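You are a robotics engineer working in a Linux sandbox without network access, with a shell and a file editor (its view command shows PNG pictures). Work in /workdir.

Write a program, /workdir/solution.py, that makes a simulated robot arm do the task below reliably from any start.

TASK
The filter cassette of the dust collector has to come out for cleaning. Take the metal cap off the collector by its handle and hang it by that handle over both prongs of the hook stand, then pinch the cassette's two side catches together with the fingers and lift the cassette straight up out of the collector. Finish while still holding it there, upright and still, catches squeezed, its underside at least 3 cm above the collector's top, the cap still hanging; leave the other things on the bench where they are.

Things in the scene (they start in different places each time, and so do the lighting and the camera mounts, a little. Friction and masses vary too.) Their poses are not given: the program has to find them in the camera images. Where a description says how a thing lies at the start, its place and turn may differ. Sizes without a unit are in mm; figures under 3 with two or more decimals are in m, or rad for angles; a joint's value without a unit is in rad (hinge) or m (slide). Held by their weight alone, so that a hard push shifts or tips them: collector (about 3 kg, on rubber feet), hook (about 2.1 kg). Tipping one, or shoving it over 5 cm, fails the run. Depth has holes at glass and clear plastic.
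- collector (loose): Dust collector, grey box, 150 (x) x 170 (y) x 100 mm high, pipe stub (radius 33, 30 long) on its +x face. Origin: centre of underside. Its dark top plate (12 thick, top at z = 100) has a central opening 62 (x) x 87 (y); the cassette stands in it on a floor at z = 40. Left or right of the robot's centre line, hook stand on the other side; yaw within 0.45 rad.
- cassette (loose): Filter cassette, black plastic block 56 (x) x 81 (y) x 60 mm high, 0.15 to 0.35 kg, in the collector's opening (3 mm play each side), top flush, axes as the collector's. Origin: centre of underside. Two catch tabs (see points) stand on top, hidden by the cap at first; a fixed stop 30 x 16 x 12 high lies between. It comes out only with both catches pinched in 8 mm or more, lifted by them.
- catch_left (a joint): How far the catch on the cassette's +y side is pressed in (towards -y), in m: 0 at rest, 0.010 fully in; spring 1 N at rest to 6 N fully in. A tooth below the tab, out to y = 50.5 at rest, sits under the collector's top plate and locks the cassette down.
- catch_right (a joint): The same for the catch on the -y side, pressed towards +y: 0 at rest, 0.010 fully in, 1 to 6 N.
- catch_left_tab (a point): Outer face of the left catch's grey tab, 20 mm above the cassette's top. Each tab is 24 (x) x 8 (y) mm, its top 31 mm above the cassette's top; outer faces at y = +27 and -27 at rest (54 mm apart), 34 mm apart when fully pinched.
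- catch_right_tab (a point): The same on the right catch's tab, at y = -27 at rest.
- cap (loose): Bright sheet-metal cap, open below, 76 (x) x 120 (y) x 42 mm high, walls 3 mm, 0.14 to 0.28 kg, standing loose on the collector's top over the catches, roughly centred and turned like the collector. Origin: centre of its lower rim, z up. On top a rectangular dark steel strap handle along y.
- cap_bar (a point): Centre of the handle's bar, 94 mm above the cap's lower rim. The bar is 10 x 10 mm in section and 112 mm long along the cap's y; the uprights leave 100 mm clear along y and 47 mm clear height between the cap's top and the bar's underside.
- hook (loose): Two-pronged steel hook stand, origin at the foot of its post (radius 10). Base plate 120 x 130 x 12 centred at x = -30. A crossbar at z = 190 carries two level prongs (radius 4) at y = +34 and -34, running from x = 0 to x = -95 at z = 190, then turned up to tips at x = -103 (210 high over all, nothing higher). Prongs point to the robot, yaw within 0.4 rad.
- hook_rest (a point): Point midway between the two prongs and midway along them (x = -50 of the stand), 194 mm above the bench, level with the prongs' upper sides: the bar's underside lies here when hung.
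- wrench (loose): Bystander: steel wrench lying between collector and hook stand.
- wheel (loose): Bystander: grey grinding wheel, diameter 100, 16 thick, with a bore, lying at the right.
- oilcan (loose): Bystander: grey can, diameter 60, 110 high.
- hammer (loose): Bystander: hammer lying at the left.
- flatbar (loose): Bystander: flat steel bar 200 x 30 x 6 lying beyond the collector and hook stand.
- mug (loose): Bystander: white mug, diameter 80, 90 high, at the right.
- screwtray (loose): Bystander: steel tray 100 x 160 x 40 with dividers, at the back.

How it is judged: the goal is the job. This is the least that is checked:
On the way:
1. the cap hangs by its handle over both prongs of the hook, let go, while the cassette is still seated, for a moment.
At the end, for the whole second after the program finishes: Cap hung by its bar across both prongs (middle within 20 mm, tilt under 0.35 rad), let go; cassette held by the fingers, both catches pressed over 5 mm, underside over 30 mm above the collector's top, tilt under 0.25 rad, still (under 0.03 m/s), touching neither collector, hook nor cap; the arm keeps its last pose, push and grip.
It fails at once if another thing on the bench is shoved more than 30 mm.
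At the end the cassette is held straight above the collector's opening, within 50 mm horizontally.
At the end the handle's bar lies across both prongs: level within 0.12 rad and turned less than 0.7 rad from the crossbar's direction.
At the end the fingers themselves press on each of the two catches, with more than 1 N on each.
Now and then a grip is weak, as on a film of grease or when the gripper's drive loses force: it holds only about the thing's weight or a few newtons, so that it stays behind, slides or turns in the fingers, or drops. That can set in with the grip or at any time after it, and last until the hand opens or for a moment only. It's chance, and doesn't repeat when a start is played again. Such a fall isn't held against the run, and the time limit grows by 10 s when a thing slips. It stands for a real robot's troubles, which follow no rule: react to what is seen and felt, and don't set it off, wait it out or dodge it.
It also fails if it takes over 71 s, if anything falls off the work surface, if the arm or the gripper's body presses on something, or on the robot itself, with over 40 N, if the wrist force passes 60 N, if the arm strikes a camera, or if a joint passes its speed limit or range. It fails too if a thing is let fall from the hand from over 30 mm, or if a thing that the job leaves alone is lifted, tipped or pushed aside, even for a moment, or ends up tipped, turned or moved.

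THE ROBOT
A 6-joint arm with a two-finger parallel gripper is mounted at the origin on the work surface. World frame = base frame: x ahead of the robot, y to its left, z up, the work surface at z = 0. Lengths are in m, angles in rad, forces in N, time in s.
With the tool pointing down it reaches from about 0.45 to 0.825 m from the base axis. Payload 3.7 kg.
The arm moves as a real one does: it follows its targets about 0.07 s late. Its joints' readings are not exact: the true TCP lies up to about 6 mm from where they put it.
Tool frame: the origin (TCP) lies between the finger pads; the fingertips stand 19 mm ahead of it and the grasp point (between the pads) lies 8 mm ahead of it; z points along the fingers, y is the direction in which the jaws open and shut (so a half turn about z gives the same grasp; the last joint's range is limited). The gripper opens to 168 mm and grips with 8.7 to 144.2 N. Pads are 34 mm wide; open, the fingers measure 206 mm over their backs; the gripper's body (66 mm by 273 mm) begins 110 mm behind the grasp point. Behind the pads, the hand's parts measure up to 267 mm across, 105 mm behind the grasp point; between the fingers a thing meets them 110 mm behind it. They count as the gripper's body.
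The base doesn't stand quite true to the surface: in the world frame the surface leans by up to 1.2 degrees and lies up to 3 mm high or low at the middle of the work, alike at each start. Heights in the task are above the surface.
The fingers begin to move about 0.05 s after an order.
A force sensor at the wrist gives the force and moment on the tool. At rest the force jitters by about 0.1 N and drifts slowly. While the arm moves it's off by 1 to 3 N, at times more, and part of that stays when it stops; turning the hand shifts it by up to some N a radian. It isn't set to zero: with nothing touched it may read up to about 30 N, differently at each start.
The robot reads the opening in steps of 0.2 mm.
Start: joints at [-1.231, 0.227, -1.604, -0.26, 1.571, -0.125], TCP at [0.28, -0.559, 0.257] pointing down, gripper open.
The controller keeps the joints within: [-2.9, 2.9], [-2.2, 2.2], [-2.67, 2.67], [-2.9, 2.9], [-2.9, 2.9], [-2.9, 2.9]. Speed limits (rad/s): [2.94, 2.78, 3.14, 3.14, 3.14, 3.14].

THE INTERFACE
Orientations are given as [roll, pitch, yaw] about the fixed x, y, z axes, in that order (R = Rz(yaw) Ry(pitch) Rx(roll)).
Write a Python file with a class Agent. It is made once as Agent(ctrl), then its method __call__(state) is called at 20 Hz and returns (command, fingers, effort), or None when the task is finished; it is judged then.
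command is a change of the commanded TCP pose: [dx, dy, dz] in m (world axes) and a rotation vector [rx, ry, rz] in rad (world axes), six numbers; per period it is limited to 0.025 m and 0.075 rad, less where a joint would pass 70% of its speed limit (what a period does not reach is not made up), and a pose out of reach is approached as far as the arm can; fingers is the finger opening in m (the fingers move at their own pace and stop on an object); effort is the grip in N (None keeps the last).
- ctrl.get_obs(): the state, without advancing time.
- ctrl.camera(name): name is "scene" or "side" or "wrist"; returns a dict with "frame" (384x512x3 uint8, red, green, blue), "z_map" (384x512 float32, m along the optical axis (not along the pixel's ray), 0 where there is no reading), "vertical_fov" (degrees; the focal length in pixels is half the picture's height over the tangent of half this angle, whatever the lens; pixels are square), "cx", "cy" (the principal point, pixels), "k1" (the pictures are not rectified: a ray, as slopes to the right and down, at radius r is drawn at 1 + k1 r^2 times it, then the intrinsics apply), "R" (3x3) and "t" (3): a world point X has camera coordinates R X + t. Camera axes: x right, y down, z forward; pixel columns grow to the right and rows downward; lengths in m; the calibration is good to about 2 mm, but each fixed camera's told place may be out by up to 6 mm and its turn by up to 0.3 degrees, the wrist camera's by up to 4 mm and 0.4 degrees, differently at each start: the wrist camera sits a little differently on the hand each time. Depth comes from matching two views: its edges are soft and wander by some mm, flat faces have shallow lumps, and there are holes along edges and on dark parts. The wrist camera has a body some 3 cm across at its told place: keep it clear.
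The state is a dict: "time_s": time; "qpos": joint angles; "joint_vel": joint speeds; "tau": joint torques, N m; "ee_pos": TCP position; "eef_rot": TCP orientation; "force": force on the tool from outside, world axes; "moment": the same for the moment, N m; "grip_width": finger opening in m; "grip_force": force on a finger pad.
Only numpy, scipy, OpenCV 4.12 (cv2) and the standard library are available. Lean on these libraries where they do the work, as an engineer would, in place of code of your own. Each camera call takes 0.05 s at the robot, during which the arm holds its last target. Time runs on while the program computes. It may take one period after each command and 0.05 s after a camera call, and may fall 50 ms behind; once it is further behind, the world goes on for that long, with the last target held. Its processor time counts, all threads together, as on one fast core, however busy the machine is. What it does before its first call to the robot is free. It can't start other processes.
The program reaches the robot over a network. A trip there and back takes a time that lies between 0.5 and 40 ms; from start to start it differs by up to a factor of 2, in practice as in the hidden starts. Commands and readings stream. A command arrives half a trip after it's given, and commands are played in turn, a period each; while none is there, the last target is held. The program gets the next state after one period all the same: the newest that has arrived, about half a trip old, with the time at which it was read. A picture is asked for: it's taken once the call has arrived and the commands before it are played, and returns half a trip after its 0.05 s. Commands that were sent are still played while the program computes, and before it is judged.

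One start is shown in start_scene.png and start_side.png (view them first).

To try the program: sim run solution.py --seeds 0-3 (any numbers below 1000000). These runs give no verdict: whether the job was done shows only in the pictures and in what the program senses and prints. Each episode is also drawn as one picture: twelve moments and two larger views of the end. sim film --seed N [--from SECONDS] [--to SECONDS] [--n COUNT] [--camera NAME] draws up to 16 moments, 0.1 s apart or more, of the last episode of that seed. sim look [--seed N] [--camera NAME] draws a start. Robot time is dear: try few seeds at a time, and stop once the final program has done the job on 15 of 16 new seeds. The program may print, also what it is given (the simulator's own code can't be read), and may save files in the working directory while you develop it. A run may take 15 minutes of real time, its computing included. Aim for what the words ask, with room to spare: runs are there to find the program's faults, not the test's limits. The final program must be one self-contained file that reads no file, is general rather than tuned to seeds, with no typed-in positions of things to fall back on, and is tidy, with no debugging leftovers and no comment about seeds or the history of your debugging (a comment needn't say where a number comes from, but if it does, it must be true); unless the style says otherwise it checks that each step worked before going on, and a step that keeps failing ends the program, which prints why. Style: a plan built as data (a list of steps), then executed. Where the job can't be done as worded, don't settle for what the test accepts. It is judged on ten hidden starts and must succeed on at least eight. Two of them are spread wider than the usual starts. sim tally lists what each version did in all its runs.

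View /workdir/start_scene.png

View /workdir/start_side.png

```bash
cd /workdir; ls -la; sim --help; sim run --help; sim look --help; sim film --help; nproc; python3 -c "import cv2,scipy,numpy;print(cv2.__version__,scipy.__version__,numpy.__version__)"; python3 -c "import matplotlib"
```

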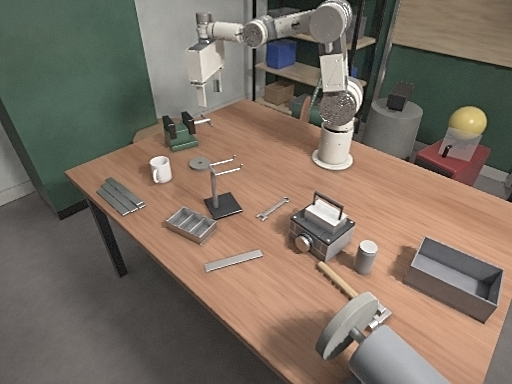

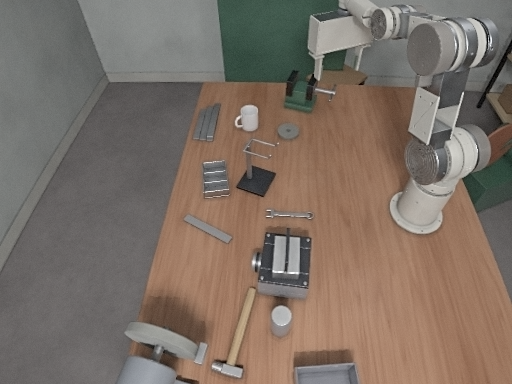

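```text
total 568
drwxr-xr-x  3 agent agent   4096 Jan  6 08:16 .
drwxr-xr-x 23 root  root    4096 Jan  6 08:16 ..
drwxr-xr-x  2 agent agent   4096 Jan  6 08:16 pics
-rw-r--r--  1 agent agent 296635 Jan  1  1970 start_scene.png
-rw-r--r--  1 agent agent 267751 Jan  1  1970 start_side.png
usage: sim [-h] {run,look,film,tally} ...

positional arguments:
  {run,look,film,tally}

options:
  -h, --help            show this help message and exit
usage: sim run [-h] [--seeds SEEDS] [--film] program

positional arguments:
  program

options:
  -h, --help     show this help message and exit
  --seeds SEEDS
  --film
usage: sim look [-h] [--seed SEED] [--camera CAMERA]

options:
  -h, --help       show this help message and exit
  --seed SEED
  --camera CAMERA
usage: sim film [-h] [--seed SEED] [--from START] [--to STOP] [--n N]
                [--camera CAMERA]

options:
  -h, --help       show this help message and exit
  --seed SEED
  --from START
  --to STOP
  --n N
  --camera CAMERA
4
4.12.0 1.16.1 2.3.5
Traceback (most recent call last):
  File "<string>", line 1, in <module>
    import matplotlib
ModuleNotFoundError: No module named 'matplotlib'
```

```bash
cd /workdir; mkdir -p dev; cat > dev/probe0.py <<'E'
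import numpy as np, pickle, time, os
class Agent:
    def __init__(s, ctrl):
        s.c=ctrl
    def __call__(s, st):
        print({k:np.round(v,4) for k,v in st.items()})
        d={n:s.c.camera(n) for n in ("scene","side","wrist")}
        d['st']=st
        for n in ("scene","side","wrist"):
            c=d[n]; print(n,{k:v for k,v in c.items() if k not in('frame','z_map')}, -np.array(c['R']).T@c['t'])
        pickle.dump(d,open('/workdir/dev/p0_%d.pkl'%(time.time()*10%100000),'wb'))
        return None
E
sim run dev/probe0.py --seeds 0-1; ls -la dev pics
```

```text
seed 0: ran (1.56 s)
  peaks (forces smoothed over 0.04 s; joint_speed as a share of its limit): {'wrist_N': 0.06, 'joint_speed': 0.0}
  printed:
    {'time_s': np.float64(0.0), 'qpos': array([-1.2311,  0.2266, -1.6042, -0.2595,  1.5708, -0.1251]), 'joint_vel': array([ 0.0007, -0.0004, -0.0013, -0.    , -0.0007,  0.0001]), 'tau': array([-2.75700e-01, -5.00046e+01,  3.70051e+01, -8.81300e+00,
           -3.96000e-02,  1.45000e-02]), 'ee_pos': array([ 0.2801, -0.5586,  0.2574]), 'eef_rot': array([-3.1415e+00,  5.0000e-04, -1.1060e+00]), 'force': array([ 2.6887,  5.136 , -8.6008]), 'moment': array([ 0.1602, -0.0111,  0.0441]), 'grip_force': np.float64(0.0), 'grip_width': np.float64(0.1681)}
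    scene {'vertical_fov': 60.84718239560186, 'cx': 261.9890196466305, 'cy': 189.5392098766164, 'k1': -0.009610656097871404, 'R': array([[-0.67497047,  0.73783962,  0.00274945],
           [ 0.46866474,  0.43160331, -0.77076063],
           [-0.5698844 , -0.51895209, -0.6371189 ]]), 't': array([ 0.36119347, -0.17985089,  1.64069523])} [1.26309131 0.66256361 0.90570288]
    side {'vertical_fov': 60.4894466839671, 'cx': 259.28669341417526, 'cy': 190.49846366364903, 'k1': -0.08881882399238131, 'R': array([[-0.99852419, -0.05396428,  0.00610679],
           [-0.04538437,  0.76739028, -0.63957206],
           [ 0.02982776, -0.63890532, -0.7687069 ]]), 't': array([0.58010467, 0.10135437, 1.23235875])} [0.54708996 0.74088714 1.00860352]
    wrist {'vertical_fov': 67.70868219768583, 'cx': 252.1812863601924, 'cy': 194.35169614023445, 'k1': 0.011359412348836624, 'R': array([[-8.94233475e-01, -4.47599930e-01, -8.91139401e-04],
           [-4.32780878e-01,  8.64115869e-01,  2.56913365e-01],
           [-1.14224356e-01,  2.30126199e-01, -9.66434027e-01]]), 't': array([0.01235599, 0.56963074, 0.62607272])} [ 0.32908719 -0.63077216  0.45872324]
seed 1: ran (1.51 s)
  peaks (forces smoothed over 0.04 s; joint_speed as a share of its limit): {'wrist_N': 0.06, 'joint_speed': 0.0}
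  printed:
    {'time_s': np.float64(0.0), 'qpos': array([-1.2311,  0.2266, -1.6042, -0.2595,  1.5708, -0.1251]), 'joint_vel': array([-0.0001,  0.0002, -0.0012,  0.0004,  0.0016,  0.0011]), 'tau': array([-2.67800e-01, -5.00524e+01,  3.70232e+01, -8.80750e+00,
            8.00000e-04,  3.39000e-02]), 'ee_pos': array([ 0.2801, -0.5585,  0.2573]), 'eef_rot': array([-3.1415e+00,  5.0000e-04, -1.1060e+00]), 'force': array([ 0.7561, -4.919 , -2.2185]), 'moment': array([0.017 , 0.0063, 0.0004]), 'grip_force': np.float64(0.0), 'grip_width': np.float64(0.1681)}
    scene {'vertical_fov': 60.84718239560186, 'cx': 261.9890196466305, 'cy': 189.5392098766164, 'k1': -0.009610656097871404, 'R': array([[-0.65630707,  0.75449293,  0.00120142],
           [ 0.47449567,  0.41398422, -0.77683391],
           [-0.58661307, -0.50927152, -0.6297044 ]]), 't': array([ 0.3462303 , -0.19243867,  1.61546098])} [1.26619523 0.64114652 0.86735403]
    side {'vertical_fov': 60.4894466839671, 'cx': 259.28669341417526, 'cy': 190.49846366364903, 'k1': -0.08881882399238131, 'R': array([[-0.99963447, -0.01623528, -0.02161804],
           [ 0.00117469,  0.77277581, -0.63467801],
           [ 0.02701007, -0.63447141, -0.77247426]]), 't': array([0.58071697, 0.06503049, 1.25465572])} [0.54653997 0.7552173  1.02301664]
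    wrist {'vertical_fov': 67.70868219768583, 'cx': 252.1812863601924, 'cy': 194.35169614023445, 'k1': 0.011359412348836624, 'R': array([[-8.94233383e-01, -4.47600113e-01, -8.91994729e-04],
           [-4.32780587e-01,  8.64114344e-01,  2.56918985e-01],
           [-1.14226181e-01,  2.30131571e-01, -9.66432532e-01]]), 't': array([0.0123542 , 0.56962801, 0.62607114])} [ 0.32908519 -0.63077272  0.45871829]
2 run
dev:
total 4048
drwxr-xr-x 2 agent agent    4096 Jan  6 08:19 .
drwxr-xr-x 4 agent agent    4096 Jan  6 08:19 ..
-rw-r--r-- 1 agent agent 4130527 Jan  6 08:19 p0_35943.pkl
-rw-r--r-- 1 agent agent     514 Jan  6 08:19 probe0.py

pics:
total 8
drwxr-xr-x 2 agent agent 4096 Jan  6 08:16 .
drwxr-xr-x 4 agent agent 4096 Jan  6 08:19 ..
```

```bash
cd /workdir; cat > dev/v.py <<'E'
import numpy as np, cv2, pickle
def cloud(c):
    z=c['z_map'].astype(float); h,w=z.shape
    f=h/2/np.tan(np.radians(c['vertical_fov'])/2)
    u,v=np.meshgrid(np.arange(w),np.arange(h))
    xd=(u-c['cx'])/f; yd=(v-c['cy'])/f
    x,y=xd.copy(),yd.copy()
    for _ in range(8):
        k=1+c['k1']*(x*x+y*y); x=xd/k; y=yd/k
    P=np.stack([x*z,y*z,z],-1)
    return (P-c['t'])@np.array(c['R']), z>0
def zvis(c,lo=-0.01,hi=0.22):
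    W,ok=cloud(c)
    im=cv2.applyColorMap((np.clip((W[...,2]-lo)/(hi-lo),0,1)*255).astype(np.uint8),cv2.COLORMAP_TURBO)
    im[~ok]=0
    return im
def pair(c,s=2,**k):
    return cv2.resize(np.hstack([c['frame'][...,::-1],zvis(c,**k)]),None,fx=s,fy=s,interpolation=cv2.INTER_NEAREST)
E
cd dev; python3 -c "
from v import *
import glob
d=pickle.load(open(glob.glob('p0*')[0],'rb'))
cv2.imwrite('a.png',np.vstack([pair(d[n],2) for n in ('scene','side')]))
cv2.imwrite('b.png',pair(d['wrist'],1.5))
"
```

View /workdir/dev/a.png

View /workdir/dev/b.png

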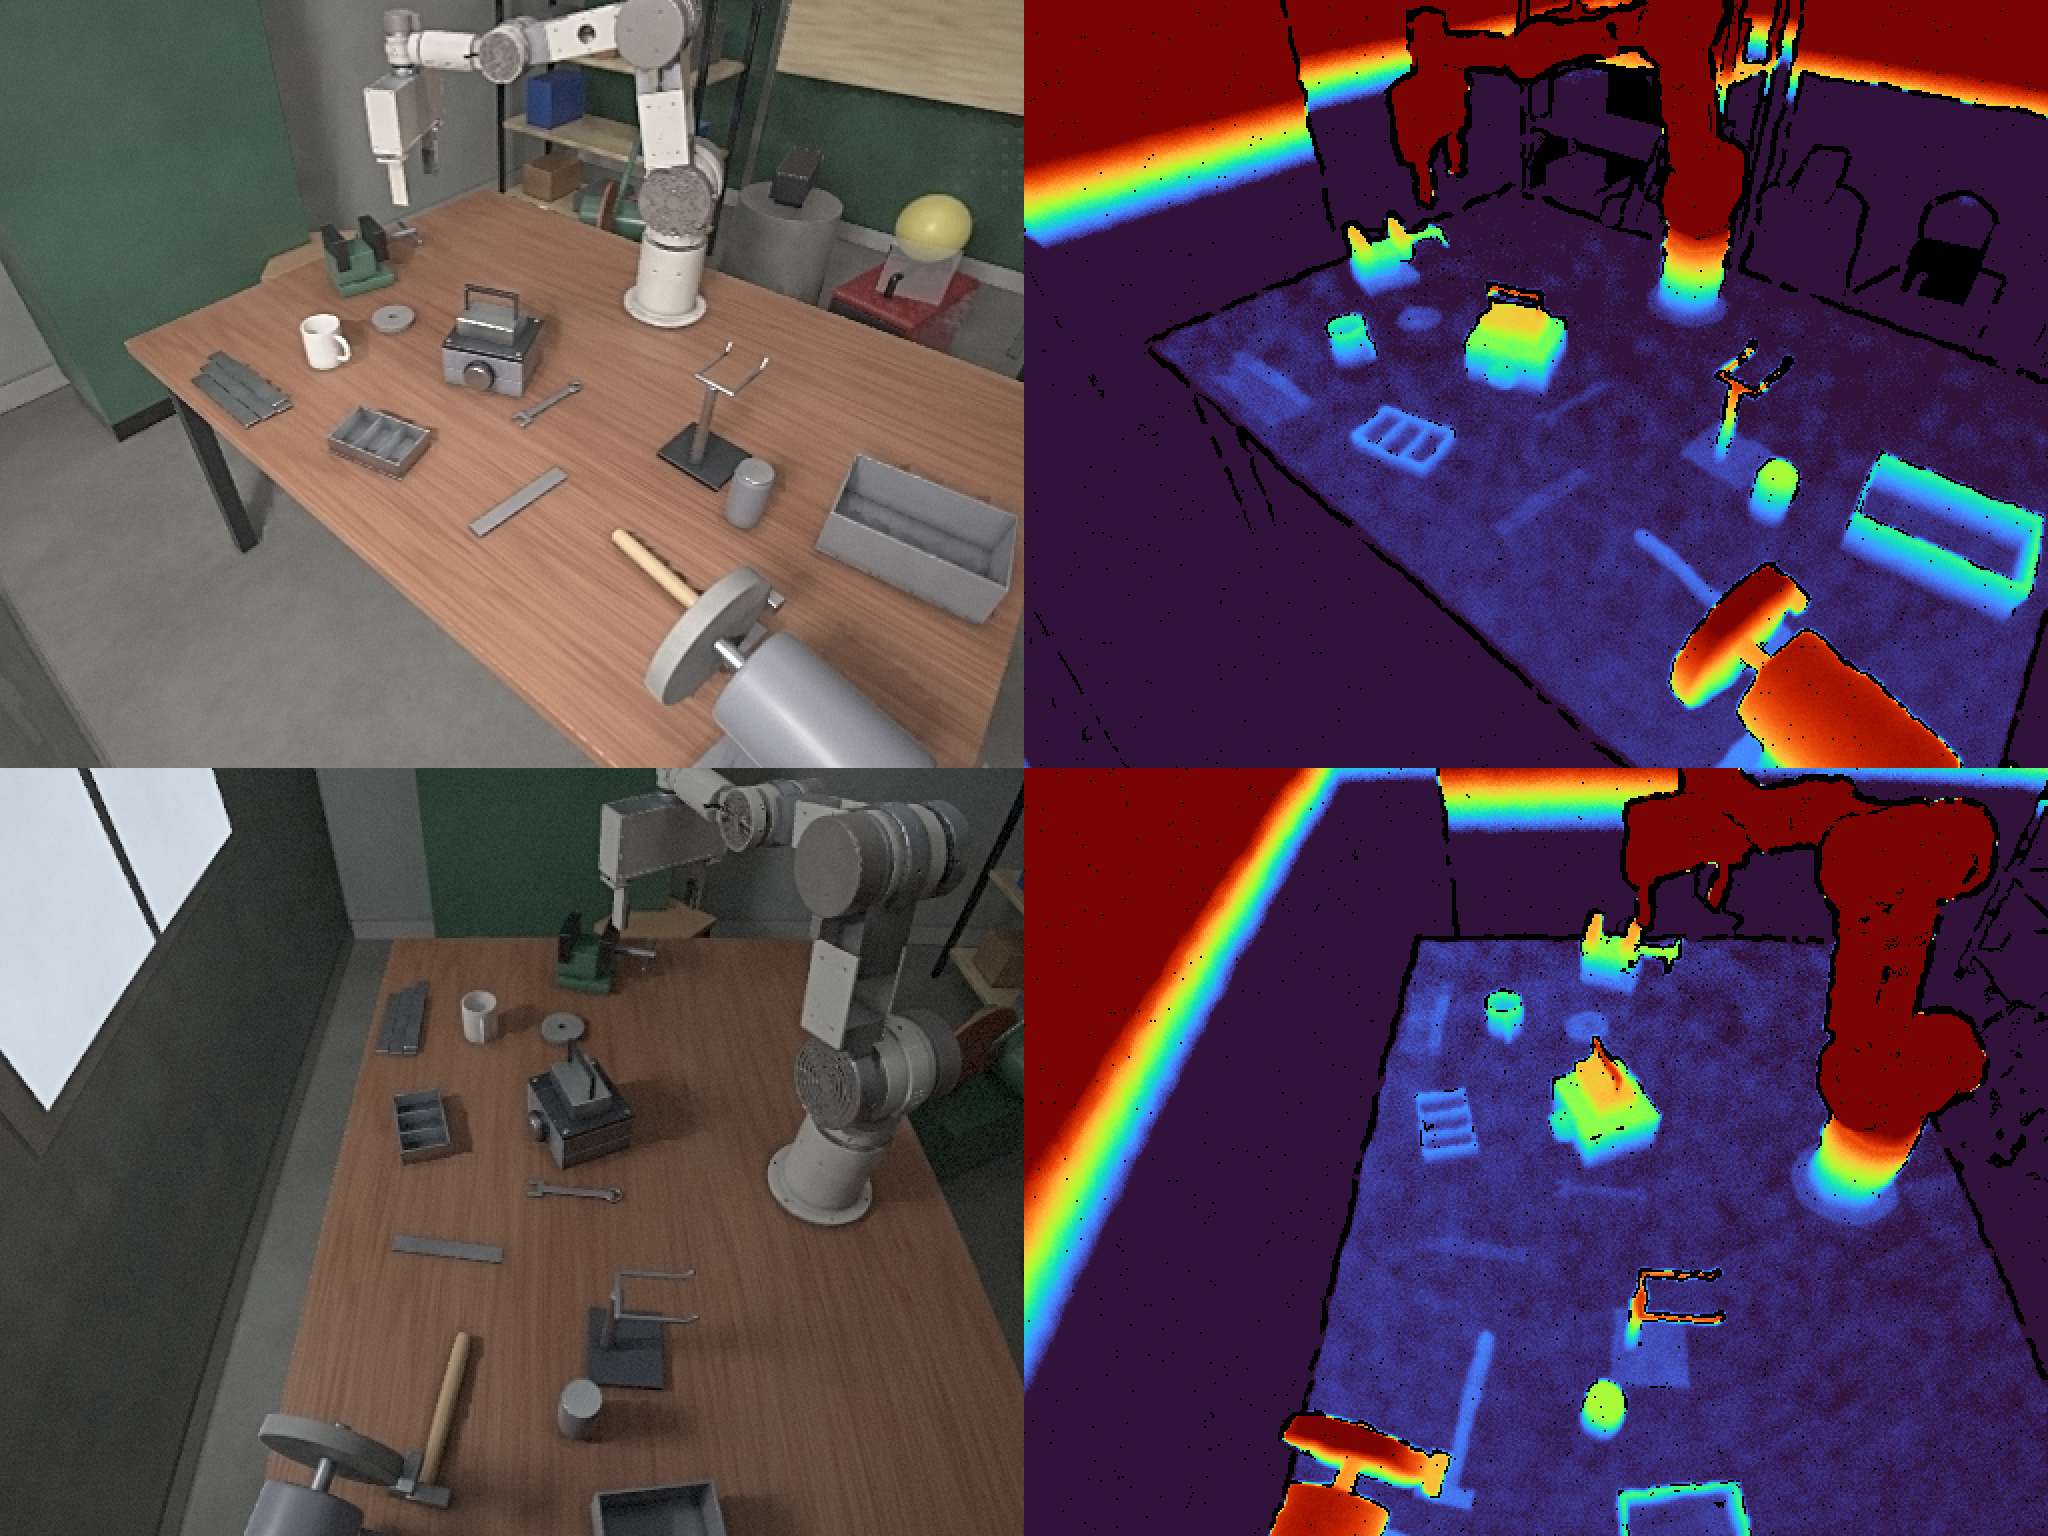

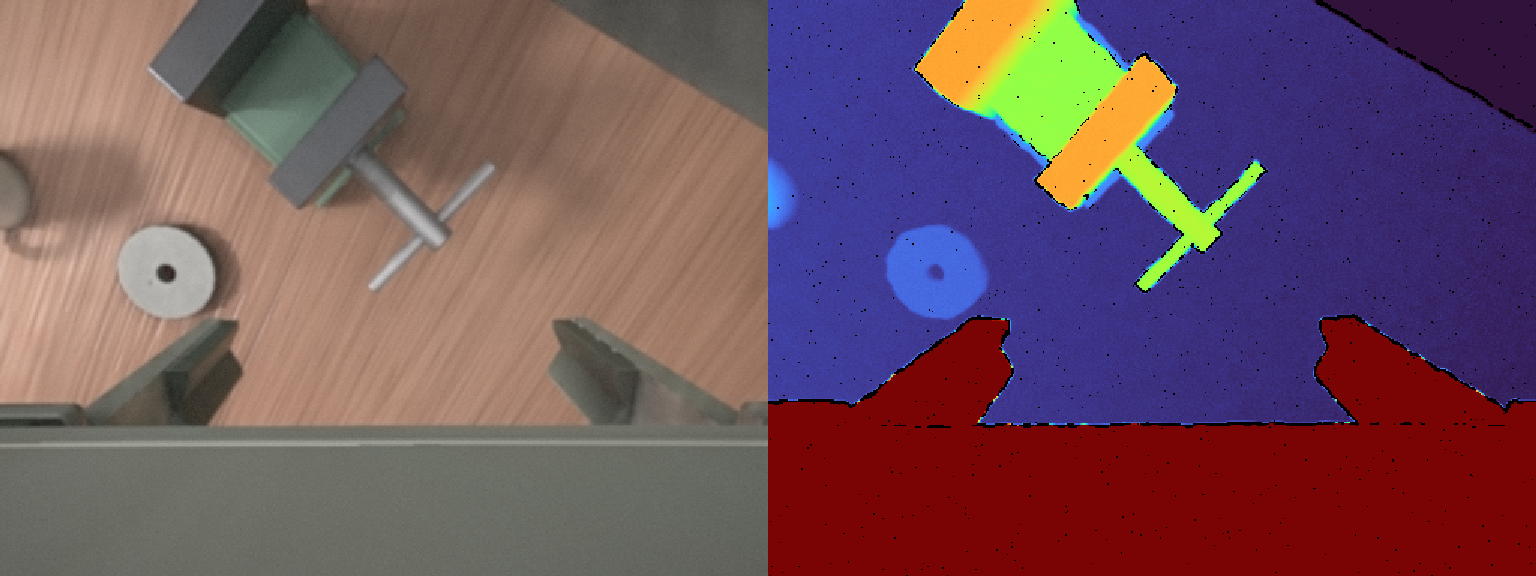

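```bash
cd /workdir/dev; python3 -c "
from v import *
import glob
from scipy.spatial.transform import Rotation as Ro
d=pickle.load(open(glob.glob('p0*')[0],'rb'))
st=d['st'];R=Ro.from_euler('xyz',st['eef_rot']).as_matrix()
c=d['wrist']
print('cam in tool',R.T@(-c['R'].T@c['t']-st['ee_pos']), c['R']@R)
W,ok=cloud(c)
T=(W[ok]-st['ee_pos'])@R
T=T[T[:,2]<0.04]*1000
im=np.zeros((900,1500,3),np.uint8)
for p in T:
    col=cv2.applyColorMap(np.uint8([[np.clip((p[2]+100)*2,0,255)]]),cv2.COLORMAP_TURBO)[0,0].tolist()
    cv2.circle(im,(int(750+p[1]*5),int(200-p[0]*5)),1,col,-1)
    cv2.circle(im,(int(750+p[1]*5),int(780+p[2]*4)),1,col,-1)
cv2.line(im,(0,200),(1500,200),(255,255,255));cv2.line(im,(0,780),(1500,780),(255,255,255))
for y in(-84,84):cv2.line(im,(750+y*5,0),(750+y*5,900),(255,255,255))
cv2.imwrite('a.png',im)
cv2.imwrite('b.png',cv2.resize(c['frame'][190:300,:,::-1],None,fx=3.5,fy=3.5,interpolation=cv2.INTER_CUBIC))
"; cd ..; for s in 2 3 4 5 6 7 8 9; do sim look --seed $s --camera side; done; ls pics
```

View /workdir/dev/a.png

View /workdir/dev/b.png

```text
cam in tool [ 0.08640029 -0.0114105  -0.20141664] [[-7.17164586e-04  9.99999412e-01  8.13416637e-04]
 [-9.66570081e-01 -4.84628371e-04 -2.56402115e-01]
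 [-2.56401570e-01 -9.70106701e-04  9.66569860e-01]]
picture: /workdir/pics/look_1.png
picture: /workdir/pics/look_2.png
picture: /workdir/pics/look_3.png
picture: /workdir/pics/look_4.png
picture: /workdir/pics/look_5.png
picture: /workdir/pics/look_6.png
picture: /workdir/pics/look_7.png
picture: /workdir/pics/look_8.png
look_1.png
look_2.png
look_3.png
look_4.png
look_5.png
look_6.png
look_7.png
look_8.png
```

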